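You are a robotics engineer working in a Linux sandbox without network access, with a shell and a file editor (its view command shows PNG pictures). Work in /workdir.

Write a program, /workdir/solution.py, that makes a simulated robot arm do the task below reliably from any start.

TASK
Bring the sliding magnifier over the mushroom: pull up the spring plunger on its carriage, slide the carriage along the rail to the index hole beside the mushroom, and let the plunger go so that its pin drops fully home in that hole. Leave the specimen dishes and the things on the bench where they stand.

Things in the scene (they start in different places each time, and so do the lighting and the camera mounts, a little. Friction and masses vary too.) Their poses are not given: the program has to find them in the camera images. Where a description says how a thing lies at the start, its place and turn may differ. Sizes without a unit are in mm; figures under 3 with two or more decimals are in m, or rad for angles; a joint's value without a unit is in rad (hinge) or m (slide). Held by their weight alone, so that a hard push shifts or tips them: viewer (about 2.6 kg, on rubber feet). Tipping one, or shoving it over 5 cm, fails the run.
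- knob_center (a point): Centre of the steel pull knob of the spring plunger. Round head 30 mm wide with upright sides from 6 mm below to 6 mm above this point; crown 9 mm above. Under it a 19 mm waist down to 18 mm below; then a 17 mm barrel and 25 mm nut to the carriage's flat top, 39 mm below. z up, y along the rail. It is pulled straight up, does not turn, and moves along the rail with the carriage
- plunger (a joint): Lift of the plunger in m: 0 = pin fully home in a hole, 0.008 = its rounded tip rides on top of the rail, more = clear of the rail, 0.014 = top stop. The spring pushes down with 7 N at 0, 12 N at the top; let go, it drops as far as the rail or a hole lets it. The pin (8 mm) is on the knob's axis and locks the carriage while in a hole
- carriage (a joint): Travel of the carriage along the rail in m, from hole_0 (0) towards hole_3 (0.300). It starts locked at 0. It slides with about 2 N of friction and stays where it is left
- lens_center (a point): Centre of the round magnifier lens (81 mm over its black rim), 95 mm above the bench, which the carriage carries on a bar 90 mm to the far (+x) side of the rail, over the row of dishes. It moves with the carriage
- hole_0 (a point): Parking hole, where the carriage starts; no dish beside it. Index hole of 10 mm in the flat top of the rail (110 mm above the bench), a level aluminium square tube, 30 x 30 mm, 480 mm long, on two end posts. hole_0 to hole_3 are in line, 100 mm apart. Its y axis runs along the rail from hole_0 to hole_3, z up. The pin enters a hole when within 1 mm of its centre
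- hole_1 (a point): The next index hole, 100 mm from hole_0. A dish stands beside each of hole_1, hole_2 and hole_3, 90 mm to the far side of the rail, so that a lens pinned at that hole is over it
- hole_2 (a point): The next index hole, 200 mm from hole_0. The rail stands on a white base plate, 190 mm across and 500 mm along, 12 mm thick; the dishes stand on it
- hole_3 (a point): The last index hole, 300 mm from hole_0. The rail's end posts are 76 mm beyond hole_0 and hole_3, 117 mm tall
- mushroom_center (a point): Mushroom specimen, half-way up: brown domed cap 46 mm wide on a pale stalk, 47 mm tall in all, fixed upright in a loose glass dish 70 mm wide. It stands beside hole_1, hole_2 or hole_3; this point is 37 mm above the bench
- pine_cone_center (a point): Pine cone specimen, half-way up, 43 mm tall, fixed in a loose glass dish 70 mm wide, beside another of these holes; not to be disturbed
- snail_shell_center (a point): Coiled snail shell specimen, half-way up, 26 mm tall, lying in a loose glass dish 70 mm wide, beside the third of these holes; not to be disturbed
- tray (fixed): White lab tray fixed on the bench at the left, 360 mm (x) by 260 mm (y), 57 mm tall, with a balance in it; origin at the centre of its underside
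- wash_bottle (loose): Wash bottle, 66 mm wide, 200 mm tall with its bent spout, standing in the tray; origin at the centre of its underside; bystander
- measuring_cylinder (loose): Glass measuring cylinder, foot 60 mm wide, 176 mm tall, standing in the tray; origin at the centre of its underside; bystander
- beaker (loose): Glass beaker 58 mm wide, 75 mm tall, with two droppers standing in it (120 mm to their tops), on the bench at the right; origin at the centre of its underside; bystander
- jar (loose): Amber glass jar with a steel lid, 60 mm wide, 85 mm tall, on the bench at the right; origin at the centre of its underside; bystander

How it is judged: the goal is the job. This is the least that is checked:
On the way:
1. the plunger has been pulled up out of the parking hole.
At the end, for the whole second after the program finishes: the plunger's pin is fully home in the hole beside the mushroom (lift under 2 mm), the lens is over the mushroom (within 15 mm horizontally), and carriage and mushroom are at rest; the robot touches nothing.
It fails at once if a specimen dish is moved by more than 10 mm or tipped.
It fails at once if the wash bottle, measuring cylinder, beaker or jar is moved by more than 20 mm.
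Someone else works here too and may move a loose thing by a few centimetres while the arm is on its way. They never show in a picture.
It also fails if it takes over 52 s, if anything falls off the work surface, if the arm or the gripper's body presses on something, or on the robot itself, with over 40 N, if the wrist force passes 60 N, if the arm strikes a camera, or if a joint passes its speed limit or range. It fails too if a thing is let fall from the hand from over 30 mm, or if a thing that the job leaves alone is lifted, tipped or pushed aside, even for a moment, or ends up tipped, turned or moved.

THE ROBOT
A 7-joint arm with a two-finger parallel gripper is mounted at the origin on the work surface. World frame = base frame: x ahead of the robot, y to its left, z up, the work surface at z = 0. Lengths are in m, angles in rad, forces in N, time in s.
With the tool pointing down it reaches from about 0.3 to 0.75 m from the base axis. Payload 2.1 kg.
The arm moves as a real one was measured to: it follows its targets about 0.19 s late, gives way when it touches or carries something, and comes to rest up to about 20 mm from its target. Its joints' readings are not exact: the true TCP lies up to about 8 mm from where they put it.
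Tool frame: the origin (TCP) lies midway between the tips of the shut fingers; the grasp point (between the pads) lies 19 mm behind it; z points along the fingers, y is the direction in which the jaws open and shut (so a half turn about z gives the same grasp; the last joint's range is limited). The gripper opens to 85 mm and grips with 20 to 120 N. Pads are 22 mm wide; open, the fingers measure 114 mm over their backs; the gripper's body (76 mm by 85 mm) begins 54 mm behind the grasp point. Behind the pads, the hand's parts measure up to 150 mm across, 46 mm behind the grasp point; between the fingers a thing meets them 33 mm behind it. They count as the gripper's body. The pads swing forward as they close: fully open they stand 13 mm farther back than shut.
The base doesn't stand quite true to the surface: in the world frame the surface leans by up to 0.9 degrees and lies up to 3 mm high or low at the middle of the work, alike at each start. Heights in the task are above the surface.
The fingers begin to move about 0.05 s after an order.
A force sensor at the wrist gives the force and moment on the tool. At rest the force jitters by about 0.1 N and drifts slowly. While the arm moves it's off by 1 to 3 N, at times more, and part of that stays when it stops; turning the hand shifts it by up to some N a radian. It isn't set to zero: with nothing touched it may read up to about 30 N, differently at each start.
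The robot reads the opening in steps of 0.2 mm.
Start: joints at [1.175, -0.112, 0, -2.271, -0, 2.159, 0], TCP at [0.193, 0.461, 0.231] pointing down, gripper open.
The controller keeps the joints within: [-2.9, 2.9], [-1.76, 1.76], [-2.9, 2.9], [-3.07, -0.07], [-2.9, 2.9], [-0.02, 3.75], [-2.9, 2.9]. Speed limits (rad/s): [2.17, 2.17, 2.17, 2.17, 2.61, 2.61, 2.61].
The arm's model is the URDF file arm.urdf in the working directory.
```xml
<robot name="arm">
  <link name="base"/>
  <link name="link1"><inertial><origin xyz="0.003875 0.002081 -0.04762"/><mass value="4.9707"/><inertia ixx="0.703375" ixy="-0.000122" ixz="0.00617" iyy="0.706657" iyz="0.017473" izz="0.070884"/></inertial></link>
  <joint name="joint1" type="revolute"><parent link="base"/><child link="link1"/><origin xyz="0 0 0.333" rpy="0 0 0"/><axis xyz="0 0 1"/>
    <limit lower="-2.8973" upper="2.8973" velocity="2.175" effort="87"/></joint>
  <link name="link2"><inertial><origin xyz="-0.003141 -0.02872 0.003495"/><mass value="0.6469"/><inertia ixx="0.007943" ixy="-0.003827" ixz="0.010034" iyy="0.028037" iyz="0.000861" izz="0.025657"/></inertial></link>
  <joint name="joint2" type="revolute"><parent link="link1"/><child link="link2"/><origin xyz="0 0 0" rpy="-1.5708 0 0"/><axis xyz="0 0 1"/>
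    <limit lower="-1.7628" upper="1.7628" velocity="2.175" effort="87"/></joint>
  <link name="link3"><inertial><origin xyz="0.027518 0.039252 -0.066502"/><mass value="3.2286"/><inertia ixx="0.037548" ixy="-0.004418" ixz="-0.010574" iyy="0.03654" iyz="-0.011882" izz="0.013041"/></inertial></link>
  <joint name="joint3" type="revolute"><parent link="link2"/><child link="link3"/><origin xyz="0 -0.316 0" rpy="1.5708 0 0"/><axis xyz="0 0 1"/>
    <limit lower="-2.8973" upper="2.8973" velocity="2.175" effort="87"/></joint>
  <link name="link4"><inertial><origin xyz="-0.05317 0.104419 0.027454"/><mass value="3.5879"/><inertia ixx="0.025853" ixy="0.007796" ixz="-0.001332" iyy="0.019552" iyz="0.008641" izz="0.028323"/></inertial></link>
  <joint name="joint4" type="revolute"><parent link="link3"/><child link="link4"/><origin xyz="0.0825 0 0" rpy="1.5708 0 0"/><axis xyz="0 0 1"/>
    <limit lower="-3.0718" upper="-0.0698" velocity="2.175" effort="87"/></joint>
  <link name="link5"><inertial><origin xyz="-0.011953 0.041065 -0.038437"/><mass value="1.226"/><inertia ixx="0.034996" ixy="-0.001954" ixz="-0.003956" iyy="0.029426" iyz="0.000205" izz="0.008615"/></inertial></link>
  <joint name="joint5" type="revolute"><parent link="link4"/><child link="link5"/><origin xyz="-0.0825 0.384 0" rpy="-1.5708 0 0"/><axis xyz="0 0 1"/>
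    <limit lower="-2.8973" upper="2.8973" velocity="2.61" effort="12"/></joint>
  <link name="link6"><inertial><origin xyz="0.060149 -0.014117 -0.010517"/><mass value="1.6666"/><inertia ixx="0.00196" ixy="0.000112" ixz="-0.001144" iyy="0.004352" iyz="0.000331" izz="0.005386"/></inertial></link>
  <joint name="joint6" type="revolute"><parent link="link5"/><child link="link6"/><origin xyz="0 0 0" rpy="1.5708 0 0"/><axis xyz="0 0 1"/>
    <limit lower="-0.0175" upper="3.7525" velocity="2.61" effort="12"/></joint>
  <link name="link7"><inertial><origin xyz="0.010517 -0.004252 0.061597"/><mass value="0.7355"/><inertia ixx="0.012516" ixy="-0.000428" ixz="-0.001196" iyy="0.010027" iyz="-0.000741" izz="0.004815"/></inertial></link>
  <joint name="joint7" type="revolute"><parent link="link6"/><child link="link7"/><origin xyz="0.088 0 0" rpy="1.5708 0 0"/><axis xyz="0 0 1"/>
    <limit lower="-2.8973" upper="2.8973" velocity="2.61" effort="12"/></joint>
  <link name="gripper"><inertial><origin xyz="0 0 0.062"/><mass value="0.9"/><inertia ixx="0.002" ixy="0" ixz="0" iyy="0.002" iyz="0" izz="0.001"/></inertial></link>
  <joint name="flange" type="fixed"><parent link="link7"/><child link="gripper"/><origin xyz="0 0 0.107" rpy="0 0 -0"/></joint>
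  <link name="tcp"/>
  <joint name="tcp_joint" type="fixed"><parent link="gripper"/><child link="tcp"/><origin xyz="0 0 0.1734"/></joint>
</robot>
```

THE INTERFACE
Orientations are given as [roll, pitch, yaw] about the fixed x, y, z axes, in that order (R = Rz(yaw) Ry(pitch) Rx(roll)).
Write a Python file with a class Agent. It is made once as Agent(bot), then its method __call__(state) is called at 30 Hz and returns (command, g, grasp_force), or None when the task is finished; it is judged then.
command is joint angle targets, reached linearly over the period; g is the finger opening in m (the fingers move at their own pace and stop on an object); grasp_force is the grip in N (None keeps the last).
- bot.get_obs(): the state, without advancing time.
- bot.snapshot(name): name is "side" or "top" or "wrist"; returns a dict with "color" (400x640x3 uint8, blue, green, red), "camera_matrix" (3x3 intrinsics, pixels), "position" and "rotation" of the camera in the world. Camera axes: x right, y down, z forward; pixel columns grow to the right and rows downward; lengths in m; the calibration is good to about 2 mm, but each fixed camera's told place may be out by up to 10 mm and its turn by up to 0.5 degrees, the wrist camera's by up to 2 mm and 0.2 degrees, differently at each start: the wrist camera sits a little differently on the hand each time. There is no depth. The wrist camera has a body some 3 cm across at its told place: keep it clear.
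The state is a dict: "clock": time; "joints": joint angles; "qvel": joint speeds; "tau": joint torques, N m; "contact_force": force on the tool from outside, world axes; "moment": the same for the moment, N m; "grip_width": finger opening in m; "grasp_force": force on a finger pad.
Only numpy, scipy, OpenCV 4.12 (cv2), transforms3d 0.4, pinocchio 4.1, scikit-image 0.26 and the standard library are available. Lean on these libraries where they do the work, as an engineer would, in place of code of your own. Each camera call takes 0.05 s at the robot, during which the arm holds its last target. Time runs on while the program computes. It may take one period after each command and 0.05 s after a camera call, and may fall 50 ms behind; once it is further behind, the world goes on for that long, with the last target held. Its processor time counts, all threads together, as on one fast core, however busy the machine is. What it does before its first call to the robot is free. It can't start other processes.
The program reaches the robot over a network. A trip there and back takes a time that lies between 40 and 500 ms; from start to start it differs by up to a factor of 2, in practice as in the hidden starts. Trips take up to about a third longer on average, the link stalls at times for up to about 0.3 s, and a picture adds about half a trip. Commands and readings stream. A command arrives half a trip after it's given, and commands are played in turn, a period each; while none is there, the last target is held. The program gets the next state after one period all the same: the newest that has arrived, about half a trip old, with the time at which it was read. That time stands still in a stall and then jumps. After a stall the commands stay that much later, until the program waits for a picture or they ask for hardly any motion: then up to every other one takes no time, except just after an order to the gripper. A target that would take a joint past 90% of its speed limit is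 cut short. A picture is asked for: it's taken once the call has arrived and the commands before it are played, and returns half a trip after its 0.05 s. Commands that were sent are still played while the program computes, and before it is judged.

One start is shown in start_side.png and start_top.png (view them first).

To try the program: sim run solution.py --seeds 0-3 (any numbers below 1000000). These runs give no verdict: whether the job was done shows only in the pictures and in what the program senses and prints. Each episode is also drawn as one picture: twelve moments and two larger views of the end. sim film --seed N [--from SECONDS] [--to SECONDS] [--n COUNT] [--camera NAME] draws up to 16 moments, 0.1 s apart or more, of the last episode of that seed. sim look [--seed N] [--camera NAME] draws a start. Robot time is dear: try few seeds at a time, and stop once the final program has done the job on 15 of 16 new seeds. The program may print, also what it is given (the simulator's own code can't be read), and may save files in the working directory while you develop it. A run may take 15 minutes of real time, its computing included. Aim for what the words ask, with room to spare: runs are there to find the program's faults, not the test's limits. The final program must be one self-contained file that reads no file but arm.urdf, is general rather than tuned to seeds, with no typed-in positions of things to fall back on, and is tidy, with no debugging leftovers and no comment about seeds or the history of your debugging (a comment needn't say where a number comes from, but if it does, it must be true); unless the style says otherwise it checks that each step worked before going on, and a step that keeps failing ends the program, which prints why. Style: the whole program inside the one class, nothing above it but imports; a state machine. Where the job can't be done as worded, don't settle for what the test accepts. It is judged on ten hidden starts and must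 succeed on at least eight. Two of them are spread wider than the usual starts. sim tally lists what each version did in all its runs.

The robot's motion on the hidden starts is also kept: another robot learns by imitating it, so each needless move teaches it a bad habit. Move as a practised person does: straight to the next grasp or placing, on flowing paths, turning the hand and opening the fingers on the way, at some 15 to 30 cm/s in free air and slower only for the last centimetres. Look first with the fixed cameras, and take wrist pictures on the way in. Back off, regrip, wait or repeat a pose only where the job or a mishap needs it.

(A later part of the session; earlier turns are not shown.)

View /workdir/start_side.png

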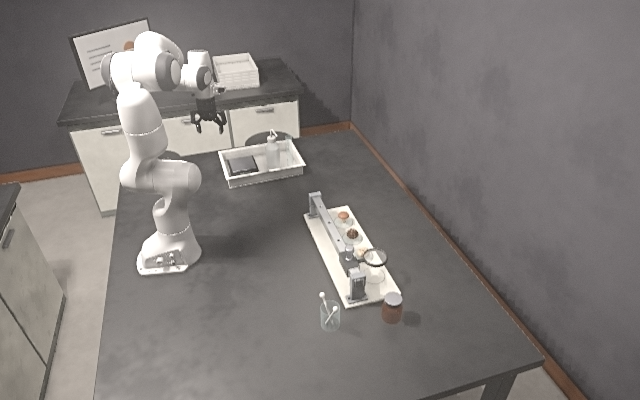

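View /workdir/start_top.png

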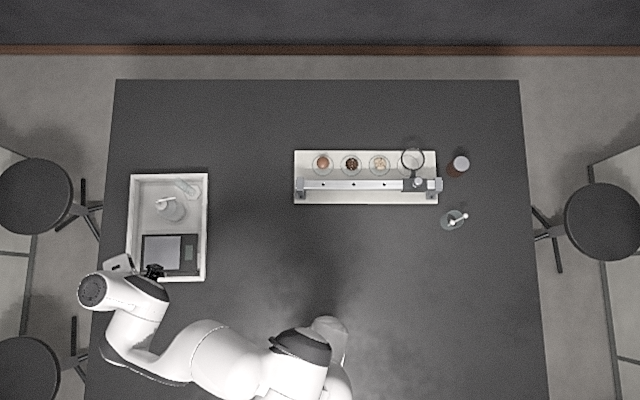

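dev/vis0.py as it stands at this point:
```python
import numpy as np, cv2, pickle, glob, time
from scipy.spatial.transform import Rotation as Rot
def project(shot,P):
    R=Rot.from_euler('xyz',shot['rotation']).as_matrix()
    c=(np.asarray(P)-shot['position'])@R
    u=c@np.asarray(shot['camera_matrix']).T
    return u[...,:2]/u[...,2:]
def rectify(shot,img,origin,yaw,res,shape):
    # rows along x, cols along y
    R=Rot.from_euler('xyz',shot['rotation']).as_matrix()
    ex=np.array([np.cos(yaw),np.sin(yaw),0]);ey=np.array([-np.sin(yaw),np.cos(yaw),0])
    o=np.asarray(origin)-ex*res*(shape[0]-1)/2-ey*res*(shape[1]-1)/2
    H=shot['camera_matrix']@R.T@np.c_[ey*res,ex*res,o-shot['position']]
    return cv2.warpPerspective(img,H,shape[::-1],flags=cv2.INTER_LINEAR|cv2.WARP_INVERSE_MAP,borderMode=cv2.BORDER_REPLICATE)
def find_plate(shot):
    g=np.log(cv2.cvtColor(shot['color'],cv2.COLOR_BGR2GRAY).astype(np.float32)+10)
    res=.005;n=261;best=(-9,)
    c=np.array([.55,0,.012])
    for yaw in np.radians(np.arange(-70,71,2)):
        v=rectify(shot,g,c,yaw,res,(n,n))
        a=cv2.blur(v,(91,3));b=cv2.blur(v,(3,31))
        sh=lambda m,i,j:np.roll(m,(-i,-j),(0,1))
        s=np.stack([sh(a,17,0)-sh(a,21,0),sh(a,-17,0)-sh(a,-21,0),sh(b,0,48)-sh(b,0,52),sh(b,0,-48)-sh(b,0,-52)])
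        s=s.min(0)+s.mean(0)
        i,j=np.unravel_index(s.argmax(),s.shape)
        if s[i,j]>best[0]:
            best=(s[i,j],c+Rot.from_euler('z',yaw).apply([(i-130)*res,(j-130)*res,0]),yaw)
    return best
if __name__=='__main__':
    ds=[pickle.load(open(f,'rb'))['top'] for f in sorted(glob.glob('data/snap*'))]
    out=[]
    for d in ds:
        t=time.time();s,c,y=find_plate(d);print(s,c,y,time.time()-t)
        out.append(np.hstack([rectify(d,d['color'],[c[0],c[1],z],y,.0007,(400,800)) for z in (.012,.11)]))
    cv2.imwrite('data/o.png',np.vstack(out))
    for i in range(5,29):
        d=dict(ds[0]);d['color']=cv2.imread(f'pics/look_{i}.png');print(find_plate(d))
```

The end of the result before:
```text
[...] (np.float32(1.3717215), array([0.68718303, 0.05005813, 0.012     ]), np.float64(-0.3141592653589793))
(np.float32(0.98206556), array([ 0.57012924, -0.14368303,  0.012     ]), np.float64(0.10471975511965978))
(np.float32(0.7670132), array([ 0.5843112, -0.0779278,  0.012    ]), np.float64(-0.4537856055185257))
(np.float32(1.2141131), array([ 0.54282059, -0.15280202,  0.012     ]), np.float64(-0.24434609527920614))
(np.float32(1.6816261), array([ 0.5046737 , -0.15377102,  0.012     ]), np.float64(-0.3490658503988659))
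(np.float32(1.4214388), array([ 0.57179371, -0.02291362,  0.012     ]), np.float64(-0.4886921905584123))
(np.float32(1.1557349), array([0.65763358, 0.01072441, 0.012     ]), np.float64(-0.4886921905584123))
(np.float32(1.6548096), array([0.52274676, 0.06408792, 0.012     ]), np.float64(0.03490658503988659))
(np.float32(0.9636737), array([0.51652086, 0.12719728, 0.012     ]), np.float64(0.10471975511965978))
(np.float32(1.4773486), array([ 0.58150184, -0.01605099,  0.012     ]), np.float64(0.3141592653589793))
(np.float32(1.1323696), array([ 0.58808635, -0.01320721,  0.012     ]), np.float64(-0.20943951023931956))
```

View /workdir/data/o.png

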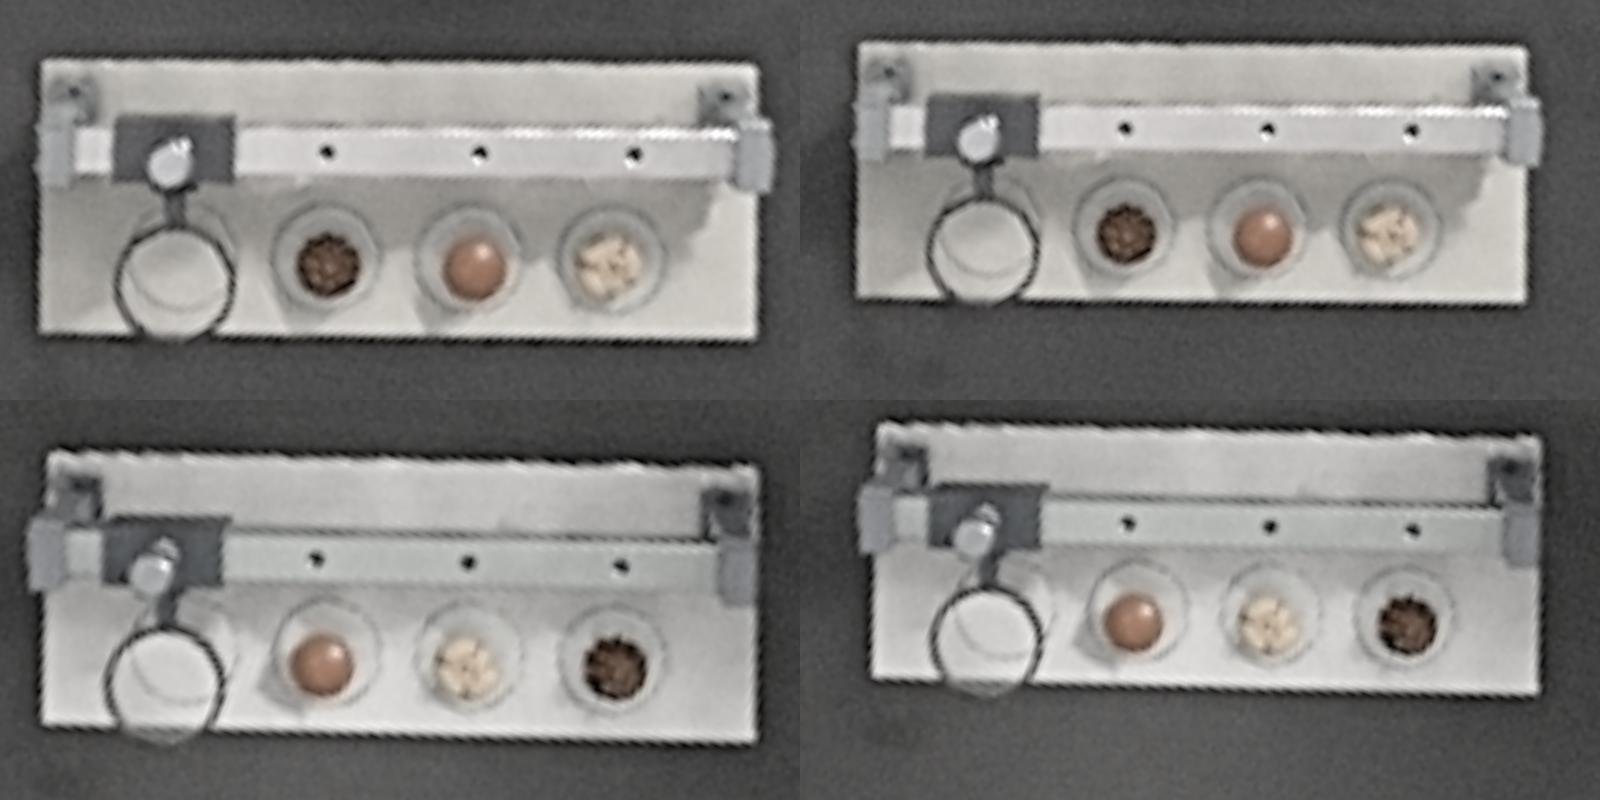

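```bash
cd /workdir; cat > dev/exp1.py <<'E'
import numpy as np, pickle, sys, os, pinocchio as pin, cv2
from scipy.spatial.transform import Rotation as Rot
exec(open('dev/vis0.py').read().split("if __name__")[0])
class Agent:
    def __init__(s,bot):
        s.bot=bot; s.m=pin.buildModelFromUrdf('arm.urdf'); s.d=s.m.createData(); s.f=s.m.getFrameId('tcp')
        s.gen=None; s.log=[]; s.shots=[]
    def fk(s,q):
        pin.framesForwardKinematics(s.m,s.d,q); T=s.d.oMf[s.f]; return T.translation.copy(),T.rotation.copy()
    def ik(s,p,yaw,q):
        R=Rot.from_euler('xyz',[np.pi,0,yaw]).as_matrix(); q=q.copy()
        for _ in range(5):
            a,b=s.fk(q); e=np.r_[p-a,pin.log3(R@b.T)]
            J=pin.computeFrameJacobian(s.m,s.d,q,s.f,pin.LOCAL_WORLD_ALIGNED); J[:,2]=0
            q+=np.linalg.lstsq(J,e,rcond=None)[0]
        return q
    def go(s,p,yaw,T,lin=False):
        p0,y0=s.p,s.yaw; n=int(T*30)
        for i in range(1,n+1):
            u=i/n; u=u if lin else u*u*u*(10-15*u+6*u*u)
            s.p=p0+(p-p0)*u; s.yaw=y0+(yaw-y0)*u; s.q=s.ik(s.p,s.yaw,s.q); yield
    def snap(s):
        d=s.bot.snapshot('wrist'); d['st']=s.bot.get_obs(); s.shots.append(d)
    def run(s):
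        s.q=s.st['joints'].copy(); s.p,R=s.fk(s.q); s.yaw=np.arctan2(R[1,0],R[0,0])
        s.top=s.bot.snapshot('top'); _,c,y=find_plate(s.top); Rz=Rot.from_euler('z',y).as_matrix()
        k=c+Rz@[-.05,-.15,.145]; s.k=k; s.y=y
        yield from s.go(np.array([.3,.35,.34]),1.,1.)
        yield from s.go(k+Rz@[0,.12,.17],y,2.); s.snap()
        yield from s.go(k+[0,0,.12],y,1.); s.snap()
        yield from s.go(s.p,y,.7); s.snap()
        yield from s.go(k+[0,0,.06],y,.7); yield from s.go(s.p,y,.7); s.snap()
        yield from s.go(k+[0,0,.03],y,.7); yield from s.go(s.p,y,.7); s.snap()
        yield from s.go(k+[0,0,.06],y,1.5,True); yield from s.go(s.p,y,.7)
        yield from s.go(s.p+Rz@[0,.2,0],y,2); yield from s.go(s.p,y,.7); s.snap()
        yield from s.go(s.p+Rz@[0,.03,0],y,1.5,True);yield from s.go(s.p+Rz@[0,-.03,0],y,1.5,True)
        yield from s.go(s.p+Rz@[.03,0,0],y,1.5,True);yield from s.go(s.p+Rz@[-.03,0,0],y,1.5,True)
        s.g=.03
        yield from s.go(s.p,y,1.); s.snap()
    def __call__(s,st):
        s.st=st
        if s.gen is None: s.gen=s.run(); s.g=.085
        try: next(s.gen)
        except StopIteration:
            pickle.dump(dict(log=s.log,shots=s.shots,top=s.top,k=s.k,y=s.y),open('data/exp1_%d.pkl'%int(s.top['color'].sum()),'wb')); return None
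        s.log.append(dict(st,cmd=s.q.copy(),pc=s.p.copy(),pm=s.fk(st['joints'])[0],g=s.g))
        return s.q,s.g,40
E
sim run dev/exp1.py --seeds 0; ls data
python - <<'E'
import pickle,glob,numpy as np,cv2
np.set_printoptions(precision=1,suppress=True,linewidth=200)
d=pickle.load(open(glob.glob('/workdir/data/exp1*')[0],'rb'))
for l in d['log'][::4]: print('%.2f'%l['clock'],l['pc']*1e3,(l['pm']-l['pc'])*1e3,l['contact_force']-d['log'][0]['contact_force'],(l['joints']-l['cmd'])*1e3,'%.4f'%l['grip_width'])
im=[s['color'] for s in d['shots']]+[d['top']['color']]
cv2.imwrite('/workdir/data/o.png',np.vstack([np.hstack(im[2*i:2*i+2]) for i in range(4)]))
E
```

View /workdir/data/o.png

```text
seed 0: ran (22.06 s, 0.14 s of it while the program computed)
  peaks (forces smoothed over 0.04 s; joint_speed as a share of its limit): {'wrist_N': 2.17, 'joint_speed': 0.52}
seed 0 drawn, picture: /workdir/pics/film_3_0.png
1 run
exp1_76817080.pkl
m0.png
m1.png
o.png
snap_0_76817080.pkl
snap_1_72786209.pkl
0.00 [192.6 460.9 229.2] [-0.  0. -0.] [0. 0. 0.] [ 0.1  3.2 -0.   4.6  0.  -5.7  0. ] 0.0855
0.39 [196.4 457.  233.1] [-3.8  3.9 -3.9] [ 0.  0. -0.] [10.1 14.  -0.   6.   0.   3.6  3.9] 0.0855
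0.52 [210.1 442.9 247.2] [-17.5  18.  -18.2] [ 0.1 -0.  -0.1] [47.2 51.1 -0.   8.3  0.  38.3 18.7] 0.0850
0.65 [233.  419.2 270.9] [-40.   41.4 -42. ] [-0.7  0.7  0.1] [111.4 105.7  -0.9   2.5   0.   98.2  45.7] 0.0850
0.79 [259.6 391.8 298.3] [-58.5  64.9 -66.9] [-1.7  1.8 -1.6] [172.7 150.2  -2.4 -18.4   0.  165.6  80.2] 0.0850
0.93 [282.5 368.1 321.9] [-62.   72.1 -77.6] [-0.9  0.7 -2.6] [194.2 149.9  -4.2 -47.9   0.  191.6 101.4] 0.0850
1.05 [296.2 353.9 336.1] [-49.1  61.6 -67.6] [ 0.6  0.6 -0.2] [168.6 112.8  -8.6 -61.2   0.  168.3  90.6] 0.0850
1.19 [300. 350. 340.] [-23.2  35.  -39.5] [ 2.4 -0.9  0.5] [ 98.8  57.6 -14.3 -45.8   0.  105.2  54.6] 0.0850
1.32 [300.2 349.5 340. ] [ -5.8  14.7 -17.7] [ 1.3 -1.5  0.8] [ 45.4  22.1 -16.3 -26.1   0.   57.9  26.7] 0.0850
1.46 [301.9 344.1 339.8] [ 0.   9.6 -6.4] [ 2.2 -1.4  0.6] [ 29.2  12.9 -16.3  -7.3   0.   34.3   7.3] 0.0850
1.59 [306.5 329.4 339.4] [-4.6 23.1 -5.3] [ 1.5 -0.3  0.5] [ 56.8  35.3 -16.2  16.8   0.   30.8 -13.4] 0.0850
1.73 [314.6 303.5 338.7] [-11.8  46.8  -4.9] [ 1.1  0.7 -0.1] [106.1  74.8 -16.2  54.6   0.   28.9 -47.2] 0.0850
1.86 [326.2 266.6 337.6] [-16.7  74.4  -4.4] [ 2.  -0.  -0.1] [164.1 121.4 -16.2  97.8   0.   26.5 -88. ] 0.0850
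1.99 [340.8 220.3 336.2] [-20.  99.  -4.] [2.3 1.1 0.2] [ 224.6  151.3  -16.2  122.7    0.    25.7 -112.9] 0.0850
2.12 [357.4 167.4 334.7] [-22.7 117.1  -3. ] [2.1 0.3 0.3] [ 281.7  148.8  -16.3  119.5    0.    22.6 -121.8] 0.0850
2.26 [374.9 111.6 333.1] [-24.4 126.8  -1.3] [ 5.  -0.3  1.2] [ 323.6  111.6  -17.1   89.8    0.    14.9 -122.6] 0.0850
2.39 [392.1  56.8 331.5] [-24.9 127.3   0. ] [ 4.9 -3.5 -0.6] [ 337.9   50.4  -19.3   41.8   -0.     4.7 -124. ] 0.0850
2.52 [407.9   6.8 330.1] [-25.9 122.4   0.6] [ 5.3 -4.9 -0.5] [ 328.3  -13.7  -21.2   -9.1    0.    -6.5 -131.7] 0.0850
2.65 [421.  -35.1 328.8] [-26.3 106.4   0.6] [ 8.2 -6.4  0.5] [ 281.2  -65.4  -22.   -51.8    0.   -17.2 -136.6] 0.0850
2.79 [430.9 -66.6 327.9] [-28.6  81.8  -0.6] [ 7.9 -8.  -1.4] [ 210.6 -101.3  -22.2  -86.3    0.   -20.8 -130.7] 0.0850
2.92 [437.3 -86.8 327.3] [-27.6  58.8  -2.1] [  8.6 -10.2  -0.3] [ 147.3 -107.4  -22.2  -98.3    0.   -12.6 -114.7] 0.0850
3.05 [440.3 -96.5 327.1] [-22.6  37.5  -3.2] [  7.  -11.9   1.2] [ 95.4 -86.8 -22.2 -85.    0.   -4.9 -90.9] 0.0850
3.19 [441.  -98.7 327. ] [-15.2  16.1  -4.8] [  7.2 -12.3   0.3] [ 48.9 -49.5 -22.2 -56.    0.    0.4 -61.2] 0.0850
3.48 [440.5 -99.6 326.6] [-6.4  1.9 -6.2] [  7.  -11.1  -0.2] [ 21.7  -8.  -22.2 -20.7   0.    0.6 -28. ] 0.0850
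3.62 [ 435.8 -107.8  322.7] [-1.1 10.  -1.9] [  6.8 -11.2  -0.3] [ 41.7  -0.1 -21.9  -2.4   0.   -9.   -4.1] 0.0850
3.75 [ 425.3 -125.9  313.9] [ 9.4 27.7  6.9] [  7.1 -10.8  -0.4] [ 86.   12.5 -21.9  31.9   0.  -30.6  41.7] 0.0850
3.88 [ 411.  -150.7  302. ] [22.2 46.9 18.5] [  7.7 -10.5   0.4] [136.5  24.  -21.8  72.5   0.  -60.3 105.3] 0.0850
4.01 [ 396.7 -175.5  290.1] [31.3 57.4 25.4] [ 7.5 -9.7  0.5] [167.6  28.7 -21.8  95.4   0.  -81.  153. ] 0.0850
4.15 [ 386.2 -193.7  281.3] [30.2 49.3 21.5] [  7.6 -12.4  -0.3] [151.1  27.5 -21.8  85.6   0.  -76.6 143.6] 0.0850
4.28 [ 381.5 -201.8  277.4] [20.5 30.7 12. ] [  6.9 -12.3  -0.3] [103.9  25.8 -21.8  60.1   0.  -56.5 100.1] 0.0850
4.41 [ 381.  -202.7  277. ] [ 9.1 12.3  2.7] [  5.7 -11.9  -0.4] [ 54.6  25.5 -21.8  35.8  -0.  -34.3  52.9] 0.0850
4.70 [ 381.  -202.7  277. ] [ 1.   0.5 -4.2] [  6.7 -11.8  -0.1] [ 21.4  25.5 -21.3  17.8   0.  -16.6  19.7] 0.0850
4.83 [ 381.  -202.7  277. ] [ 1.5  1.  -4.1] [  6.8 -11.6  -0.4] [ 21.4  25.5 -19.7  17.8   0.  -16.   19.7] 0.0850
4.96 [ 381.  -202.7  277. ] [ 1.7  1.2 -4.1] [  6.8 -11.6  -0.2] [ 21.4  25.5 -19.1  17.8   0.  -15.8  19.7] 0.0850
5.09 [ 381.  -202.7  277. ] [ 1.7  1.2 -4.1] [  6.9 -11.6  -0.2] [ 21.4  25.5 -19.1  17.8   0.  -15.8  19.7] 0.0850
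5.22 [ 381.  -202.7  277. ] [ 1.7  1.2 -4.1] [  6.9 -11.7  -0.3] [ 21.4  25.5 -19.1  17.8   0.  -15.8  19.7] 0.0850
5.52 [ 381.  -202.7  273.9] [ 1.7  1.2 -1.1] [  6.7 -11.8  -0.1] [ 21.4  22.9 -19.1  23.5   0.  -24.1  19.7] 0.0850
5.65 [ 381.  -202.7  259.9] [ 1.7  1.2 13. ] [  6.6 -11.6   0.1] [ 21.4   9.9 -19.1  48.8   0.  -62.3  19.7] 0.0850
5.78 [ 381.  -202.7  239.1] [ 2.   1.1 31.8] [  7.2 -12.3   0.9] [  21.4  -13.   -19.1   77.7    0.  -110.6   19.7] 0.0850
5.91 [ 381.  -202.7  222.5] [ 1.5  1.4 39.6] [  7.2 -12.2   1.2] [  21.4  -33.3  -19.1   79.6    0.  -126.5   19.7] 0.0850
6.05 [ 381.  -202.7  217.1] [-0.   2.3 26.8] [  6.8 -11.7   0.5] [ 21.4 -29.3 -19.1  48.5   0.  -88.5  19.7] 0.0850
6.18 [ 381.  -202.7  217. ] [-1.3  2.9  8.5] [  6.5 -11.9   0.1] [ 21.4  -8.7 -19.1  18.6   0.  -41.5  19.7] 0.0850
6.31 [ 381.  -202.7  217. ] [-1.9  3.2 -1.5] [  6.3 -12.1  -1. ] [ 21.4   6.5 -19.1   6.7   0.  -19.3  19.7] 0.0850
6.44 [ 381.  -202.7  217. ] [-1.5  3.  -3.4] [  6.6 -11.5  -0. ] [ 21.4  10.8 -19.1   5.8   0.  -14.4  19.7] 0.0850
6.58 [ 381.  -202.7  217. ] [-1.2  2.9 -3.3] [  6.8 -11.8   0.1] [ 21.4  10.8 -19.1   5.7   0.  -13.3  19.7] 0.0850
6.72 [ 381.  -202.7  217. ] [-1.2  2.9 -3.2] [  6.7 -11.8   0. ] [ 21.4  10.8 -19.1   5.7   0.  -13.   19.7] 0.0850
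7.00 [ 381.  -202.7  216.8] [-1.2  2.9 -3. ] [  6.9 -11.5   0. ] [ 21.4  10.5 -19.1   6.1   0.  -13.6  19.7] 0.0850
7.12 [ 381.  -202.7  212.7] [-1.2  2.9  1.1] [  6.8 -11.8  -0. ] [ 21.4   4.6 -19.1  11.9   0.  -25.4  19.7] 0.0850
7.26 [ 381.  -202.7  203.3] [-1.1  2.8 10.5] [  6.7 -11.6  -0.1] [ 21.4  -9.4 -19.1  24.7   0.  -51.7  19.7] 0.0850
7.39 [ 381.  -202.7  193.3] [-0.6  2.6 19.5] [  6.8 -11.6   1.2] [ 21.4 -25.1 -19.1  34.6   0.  -74.1  19.7] 0.0850
7.53 [ 381.  -202.7  187.7] [-0.7  2.6 18.6] [  7.  -11.4   0.4] [ 21.4 -27.6 -19.1  28.9   0.  -67.5  19.7] 0.0850
7.66 [ 381.  -202.7  187. ] [-1.2  2.9  9.8] [  6.6 -11.9  -0.2] [ 21.4 -15.3 -19.1  16.2   0.  -43.3  19.7] 0.0850
7.80 [ 381.  -202.7  187. ] [-1.7  3.1  1. ] [  7.1 -11.3  -0.4] [ 21.4   0.3 -19.1   7.2   0.  -22.4  19.7] 0.0850
7.92 [ 381.  -202.7  187. ] [-1.6  3.  -1.8] [  6.9 -11.5   0. ] [ 21.4   6.9 -19.1   6.2   0.  -16.6  19.7] 0.0850
8.07 [ 381.  -202.7  187. ] [-1.4  2.9 -1.9] [  6.8 -11.7   0.2] [ 21.4   7.4 -19.1   6.2   0.  -15.5  19.7] 0.0850
8.20 [ 381.  -202.7  187. ] [-1.3  2.9 -1.9] [  7.  -11.8   0. ] [ 21.4   7.4 -19.1   6.2   0.  -15.3  19.7] 0.0850
8.32 [ 381.  -202.7  187. ] [-1.3  2.8 -1.9] [  6.9 -12.    0. ] [ 21.4   7.4 -19.1   6.2   0.  -15.2  19.7] 0.0850
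8.61 [ 381.  -202.7  189.7] [-1.3  2.8 -4.5] [  6.9 -11.8   0.1] [ 21.4  11.9 -19.1   2.9   0.   -7.4  19.7] 0.0850
8.74 [ 381.  -202.7  192.3] [-1.3  2.8 -7.2] [  6.8 -11.9   0.1] [ 21.3  16.4 -19.1  -0.4   0.    0.3  19.7] 0.0850
8.88 [ 381.  -202.7  195. ] [-1.3  2.8 -9.9] [  6.9 -11.8  -0.1] [ 21.4  20.8 -19.1  -3.7   0.    8.   19.7] 0.0850
9.02 [ 381.  -202.7  197.7] [ -1.3   2.8 -12.5] [  7.  -11.7   0.1] [ 21.4  25.1 -19.1  -7.1   0.   15.8  19.7] 0.0850
9.14 [ 381.  -202.7  200.3] [ -1.1   2.8 -14.9] [  7.  -11.6   0.1] [ 21.4  28.8 -19.1 -10.3   0.   23.5  19.7] 0.0850
9.28 [ 381.  -202.7  203. ] [ -0.1   2.2 -15.8] [  6.9 -11.8  -0. ] [ 21.4  30.3 -19.1 -12.3   0.   31.2  19.7] 0.0850
9.42 [ 381.  -202.7  205.7] [  1.1   1.6 -16. ] [  6.9 -11.8   0.1] [ 21.4  30.5 -19.1 -14.2   0.   38.8  19.7] 0.0850
9.54 [ 381.  -202.7  208.3] [  2.2   1.1 -16.3] [  7.1 -11.8  -0.6] [ 21.4  30.4 -19.1 -16.5   0.   46.5  19.7] 0.0850
9.68 [ 381.  -202.7  211. ] [  3.1   0.6 -16.6] [  7.  -12.    0.1] [ 21.4  30.2 -19.1 -18.8   0.   53.7  19.7] 0.0850
9.82 [ 381.  -202.7  213.7] [  3.3   0.5 -17.3] [  7.  -11.9  -0.3] [ 21.4  30.7 -19.1 -20.5  -0.   56.8  19.7] 0.0850
9.94 [ 381.  -202.7  216.3] [  3.3   0.5 -17.7] [  6.8 -11.6  -0.2] [ 21.4  31.  -19.1 -21.3   0.   58.   19.7] 0.0850
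10.08 [ 381.  -202.7  217. ] [  3.4   0.4 -15.5] [  7.  -11.5  -0.1] [ 21.4  27.6 -19.1 -18.3   0.   51.7  19.7] 0.0850
10.21 [ 381.  -202.7  217. ] [  3.5   0.4 -12.9] [  6.6 -11.5  -0.2] [ 21.4  23.7 -19.1 -14.8   0.   44.4  19.7] 0.0850
10.35 [ 381.  -202.7  217. ] [  3.6   0.3 -10.7] [  7.  -12.1  -0. ] [ 21.4  20.1 -19.1 -12.4   0.   39.2  19.7] 0.0850
10.48 [ 381.  -202.7  217. ] [  3.5   0.4 -10.2] [  7.  -11.8   0.1] [ 21.3  19.  -19.1 -12.2   0.   38.2  19.7] 0.0850
10.61 [ 381.  -202.7  217. ] [  3.5   0.4 -10.3] [  6.8 -11.8  -0.1] [ 21.4  19.  -19.1 -12.2   0.   38.   19.7] 0.0850
10.75 [ 381.1 -202.6  217. ] [  3.4   0.3 -10.3] [  6.7 -11.7  -0. ] [ 21.2  18.9 -19.1 -12.2   0.   37.9  19.5] 0.0850
10.88 [ 381.9 -201.2  217. ] [  2.6  -1.1 -10.3] [  7.  -11.8   0. ] [ 17.4  18.8 -19.1 -12.4   0.   37.9  15.7] 0.0850
11.01 [ 384.6 -196.5  217. ] [ -0.1  -5.7 -10.3] [  6.9 -11.8   0. ] [  4.9  18.  -19.1 -13.1   0.   37.9   3.3] 0.0850
11.14 [ 389.7 -187.6  217. ] [ -5.  -14.2 -10.3] [  6.4 -12.1   0.1] [-18.7  16.  -17.9 -15.    0.   37.8 -20.4] 0.0850
11.28 [ 397.3 -174.4  217. ] [-11.7 -25.7 -10.3] [  6.2 -12.2   0.2] [-53.4  11.6 -13.1 -19.3   0.   37.6 -55.5] 0.0850
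11.41 [ 407.2 -157.4  217. ] [-18.6 -37.2 -10.1] [  7.  -13.1  -0.7] [ -86.5    3.5  -10.2  -26.9    0.    37.4 -100.1] 0.0850
11.55 [ 418.7 -137.5  217. ] [-23.5 -45.   -9.5] [  6.5 -12.3  -0.1] [-107.2   -9.3   -9.3  -37.9    0.    37.1 -130.7] 0.0850
11.68 [ 431.  -116.1  217. ] [-27.  -49.3  -8.1] [  6.8 -13.    1.1] [-118.7  -26.8   -7.5  -52.3    0.    37.  -144.1] 0.0850
11.81 [443.4 -94.7 217. ] [-29.8 -51.3  -6.3] [  6.3 -12.2   0.6] [-123.9  -47.5   -5.7  -68.9    0.    36.8 -149.2] 0.0850
11.95 [454.9 -74.8 217. ] [-29.4 -47.8  -4.5] [  8.3 -12.3  -0.2] [-113.7  -62.6   -4.4  -81.     0.    37.4 -138.9] 0.0850
12.08 [464.7 -57.7 217. ] [-27.6 -43.1  -4. ] [  7.5 -11.3  -0.1] [ -99.8  -68.2   -3.8  -86.6    0.    38.5 -124.9] 0.0850
12.21 [472.4 -44.5 217. ] [-24.5 -37.3  -4.1] [  7.  -12.2   0.8] [ -83.5  -66.1   -3.6  -85.8    0.    39.8 -108.8] 0.0850
12.34 [477.5 -35.6 217. ] [-19.2 -28.4  -4.4] [  7.3 -10.7   0.4] [-61.1 -55.6  -3.5 -76.7   0.   40.9 -86.6] 0.0850
12.47 [480.2 -30.9 217. ] [-13.2 -18.9  -4.9] [  6.5 -10.7   0.7] [-38.7 -41.1  -3.4 -62.9   0.   41.  -64.4] 0.0850
12.61 [481.  -29.5 217. ] [ -7.8 -10.4  -5.3] [  6.9 -10.4   0.3] [-19.7 -26.2  -3.5 -47.9   0.   39.8 -45.4] 0.0850
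12.74 [481.  -29.5 217. ] [-4.  -5.  -5.6] [  7.  -11.4   0.4] [ -7.7 -15.   -3.4 -36.4   0.   38.4 -33.3] 0.0850
12.88 [481.  -29.5 217. ] [-2.2 -3.2 -5.8] [  7.  -11.3   0.3] [ -3.7  -9.2  -3.5 -30.3   0.   37.2 -28.8] 0.0850
13.01 [481.  -29.5 217. ] [-1.8 -3.2 -5.8] [  7.1 -11.8   0.3] [ -3.6  -7.8  -3.5 -28.7   0.   36.6 -28.4] 0.0850
13.14 [481.  -29.5 217. ] [-1.7 -3.2 -5.7] [  7.1 -11.6   0.3] [ -3.6  -7.8  -3.5 -28.4   0.   36.2 -28.4] 0.0850
13.28 [481.  -29.5 217. ] [-1.7 -3.2 -5.6] [  7.  -11.6   0.2] [ -3.6  -7.8  -3.5 -28.3   0.   36.1 -28.4] 0.0850
13.41 [481.4 -28.9 217. ] [-2.1 -3.8 -5.6] [  7.  -11.7   0.1] [ -4.8  -8.7  -3.4 -29.3   0.   36.2 -29.6] 0.0850
13.70 [482.7 -26.6 217. ] [-3.4 -6.1 -5.6] [  7.1 -11.5   0.2] [ -9.7 -12.2  -3.4 -33.1   0.   36.5 -34.5] 0.0850
13.84 [484.  -24.3 217. ] [-4.6 -8.2 -5.5] [  6.8 -11.8   0.2] [-14.2 -15.5  -3.5 -36.6   0.   36.9 -38.5] 0.0850
13.97 [485.4 -22.  217. ] [-5.1 -9.1 -5.3] [  6.4 -11.7   0.6] [-16.2 -17.8  -3.4 -38.6   0.   37.1 -40.2] 0.0850
14.11 [486.7 -19.6 217. ] [-5.2 -8.9 -5.2] [  6.9 -11.4   0.5] [-15.5 -18.3  -3.4 -39.    0.   37.2 -39.7] 0.0850
14.24 [488.  -17.3 217. ] [-5.1 -8.7 -5.3] [  6.8 -11.5   0.2] [-15.  -18.4  -3.5 -39.2   0.   37.4 -39.3] 0.0850
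14.38 [489.4 -15.  217. ] [-5.1 -8.6 -5.3] [  7.  -11.9   0.4] [-14.8 -18.2  -3.4 -39.3   0.   37.5 -39.2] 0.0850
14.51 [490.7 -12.7 217. ] [-5.1 -8.7 -5.3] [  7.  -11.4   0.6] [-14.8 -18.2  -3.4 -39.4   0.   37.6 -39.2] 0.0850
14.64 [492.  -10.4 217. ] [-5.1 -8.7 -5.3] [  6.9 -11.8  -0.1] [-14.7 -18.3  -3.5 -39.5   0.   37.6 -39.1] 0.0850
14.78 [493.4  -8.1 217. ] [-5.  -8.7 -5.3] [  7.1 -11.7   0.4] [-14.7 -18.3  -3.4 -39.6   0.   37.6 -39.1] 0.0850
14.91 [494.7  -5.8 217. ] [-5.  -8.7 -5.3] [  6.7 -11.8  -0.1] [-14.6 -18.4  -3.4 -39.7   0.   37.7 -39. ] 0.0850
15.04 [496.   -3.5 217. ] [-5.  -8.7 -5.3] [  6.6 -11.6   0. ] [-14.5 -18.5  -3.4 -39.9   0.   37.7 -38.9] 0.0850
15.17 [494.7  -5.8 217. ] [-2.4 -4.2 -5.3] [  6.5 -11.3   0.2] [ -5.4 -11.2  -3.5 -31.6   0.   36.8 -29.8] 0.0850
15.30 [493.4  -8.1 217. ] [ 0.1  0.  -5.4] [  7.  -11.4   0.1] [  3.4  -4.   -3.4 -23.5   0.   35.8 -21.3] 0.0850
15.44 [492.  -10.4 217. ] [ 1.4  2.5 -5.6] [  6.9 -11.8   0.3] [  8.4   0.6  -3.5 -18.8   0.   34.7 -16.4] 0.0850
15.57 [490.7 -12.7 217. ] [ 2.5  4.8 -5.7] [  7.  -11.5   0.2] [ 13.2   4.3  -3.5 -14.6   0.   33.5 -11.6] 0.0850
15.71 [489.4 -15.  217. ] [ 3.6  6.8 -5.7] [  7.2 -11.4   0.4] [ 18.    8.   -4.  -10.4   0.   32.1  -6.8] 0.0850
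15.83 [488.  -17.3 217. ] [ 4.7  8.  -5.8] [  7.2 -11.2   0.2] [21.2 11.7 -4.9 -6.3  0.  30.9 -2. ] 0.0850
15.97 [486.7 -19.6 217. ] [ 5.7  8.1 -5.9] [  7.  -11.1  -0.1] [22.  15.4 -5.2 -2.3  0.  29.6  2.8] 0.0850
16.11 [485.4 -22.  217. ] [ 6.7  8.  -6. ] [  7.  -11.5   0.2] [22.  19.  -5.3  1.7  0.  28.2  7.7] 0.0850
16.24 [484.  -24.3 217. ] [ 7.7  8.1 -6.1] [  7.1 -11.7   0.1] [22.4 22.5 -5.3  5.7  0.  27.  12.6] 0.0850
16.38 [482.7 -26.6 217. ] [ 8.7  8.3 -6.1] [  6.6 -11.9   0. ] [23.  26.1 -5.3  9.6  0.  25.7 17.5] 0.0850
16.50 [481.4 -28.9 217. ] [ 9.8  8.6 -6.2] [  7.1 -11.4   0.1] [23.8 29.6 -5.3 13.5  0.  24.5 22.4] 0.0850
16.63 [482.8 -30.5 217. ] [ 8.1  8.2 -6.3] [  7.  -11.6   0.1] [22.8 25.2 -5.3  8.6  0.  24.2 25.5] 0.0850
16.77 [485.1 -31.8 217. ] [ 5.3  7.7 -6.6] [  6.7 -11.5   0.2] [21.4 18.2 -5.3  0.2  0.  24.8 27.9] 0.0850
16.91 [487.4 -33.1 217. ] [ 2.8  7.3 -6.7] [  7.2 -11.8   0.1] [20.4 11.2 -5.3 -7.9  0.  25.6 29.4] 0.0850
17.04 [489.7 -34.5 217. ] [ 0.4  7.3 -6.7] [  6.8 -12.    0.4] [ 20.    4.2  -5.3 -15.7   0.   26.5  29.8] 0.0850
17.17 [492.  -35.8 217. ] [-2.   7.6 -6.7] [  6.9 -11.6   0.4] [ 20.3  -2.8  -5.3 -23.6   0.   27.3  30.2] 0.0850
17.31 [494.3 -37.1 217. ] [-4.3  7.7 -6.7] [  6.6 -11.7  -0. ] [ 20.2  -9.7  -5.3 -31.5   0.   28.3  30.1] 0.0850
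17.44 [496.6 -38.5 217. ] [-6.6  7.9 -6.6] [  6.8 -11.9  -0.4] [ 20.1 -16.7  -5.3 -39.1   0.   29.2  30.1] 0.0850
17.57 [498.9 -39.8 217. ] [-8.1  8.  -5.7] [  6.5 -11.5  -0.4] [ 20.  -23.6  -5.3 -45.    0.   30.2  30. ] 0.0850
17.70 [501.2 -41.1 217. ] [-8.8  8.2 -4.8] [  6.3 -11.7   0. ] [ 20.1 -28.6  -5.3 -48.8   0.   31.3  30.1] 0.0850
17.83 [503.5 -42.5 217. ] [-9.   8.2 -4.5] [  6.7 -11.4   0.1] [ 20.1 -30.4  -5.3 -50.5   0.   32.4  30.1] 0.0850
17.98 [505.9 -43.8 217. ] [-8.8  8.1 -4.7] [  6.6 -11.3   0.4] [ 19.8 -29.9  -5.3 -50.6   0.   33.5  29.8] 0.0850
18.11 [505.9 -43.8 217. ] [-6.3  6.7 -4.9] [  6.7 -11.6   0.1] [ 17.5 -22.4  -5.3 -42.8   0.   33.5  27.5] 0.0850
18.24 [503.5 -42.5 217. ] [-1.4  4.  -5. ] [  6.4 -12.1  -0.3] [ 12.9  -8.1  -5.3 -26.7   0.   32.4  23. ] 0.0850
18.38 [501.2 -41.1 217. ] [ 2.7  1.8 -5.3] [  7.  -11.8   0.4] [  9.1   4.5  -5.3 -12.9   0.   31.3  19.3] 0.0850
18.51 [498.9 -39.8 217. ] [ 5.   0.4 -5.5] [  6.7 -11.6   0.3] [ 6.8 12.2 -5.3 -4.7  0.  30.2 17. ] 0.0850
18.64 [496.6 -38.5 217. ] [ 7.2 -0.9 -5.5] [  6.6 -11.8   0.3] [ 4.5 19.1 -5.3  3.3  0.  28.7 14.7] 0.0850
18.77 [494.3 -37.1 217. ] [ 9.1 -2.2 -5.7] [  6.8 -11.9   0.2] [ 2.2 26.1 -5.3 11.2  0.  26.4 12.4] 0.0850
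18.91 [492.  -35.8 217. ] [11.  -3.5 -5.8] [  7.  -11.9   0.1] [-0.2 33.1 -5.3 19.1  0.  23.9 10.1] 0.0850
19.03 [489.7 -34.5 217. ] [12.8 -4.8 -6. ] [  6.9 -11.8   0.1] [-2.5 40.1 -5.3 26.8  0.  21.8  7.7] 0.0850
19.18 [487.4 -33.1 217. ] [14.2 -5.9 -7. ] [  6.9 -11.7   0.3] [-4.7 47.1 -5.3 32.4  0.  20.9  5.3] 0.0850
19.31 [485.1 -31.8 217. ] [14.9 -6.4 -8.1] [  6.7 -11.9  -0.1] [-5.6 52.6 -5.3 36.2  0.  20.1  2.9] 0.0850
19.44 [482.8 -30.5 217. ] [15.2 -6.4 -8.4] [  6.9 -11.6  -0.1] [-5.7 54.9 -5.3 37.8  0.  19.4  0.5] 0.0850
19.57 [481.  -29.5 217. ] [14.6 -6.1 -8.2] [  7.3 -11.7   0.1] [-5.2 53.2 -5.3 36.3  0.  18.8 -1.4] 0.0850
19.71 [481.  -29.5 217. ] [12.2 -4.8 -7.9] [  6.9 -11.8   0.3] [-3.  45.6 -5.3 28.5  0.  18.8 -1.4] 0.0850
19.84 [481.  -29.5 217. ] [ 9.8 -3.6 -7.7] [  6.8 -11.8  -0.3] [-1.  38.5 -5.3 21.1  0.  18.8 -1.4] 0.0716
19.97 [481.  -29.5 217. ] [ 8.6 -3.2 -7.5] [  7.1 -11.9   0.2] [-0.3 34.4 -5.3 17.1  0.  18.8 -1.4] 0.0536
20.10 [481.  -29.5 217. ] [ 8.2 -3.1 -7.4] [  7.  -11.7   0.1] [-0.3 33.1 -5.3 15.8  0.  18.8 -1.4] 0.0330
20.23 [481.  -29.5 217. ] [ 8.1 -3.1 -7.5] [  7.1 -11.7   0. ] [-0.3 33.  -5.3 15.6  0.  18.8 -1.4] 0.0300
20.38 [481.  -29.5 217. ] [ 8.1 -3.1 -7.5] [  7.1 -11.7   0.1] [-0.3 33.  -5.3 15.6  0.  18.8 -1.4] 0.0300
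20.51 [481.  -29.5 217. ] [ 8.1 -3.1 -7.5] [  7.1 -11.5   0. ] [-0.3 33.  -5.3 15.6  0.  18.8 -1.4] 0.0300
```

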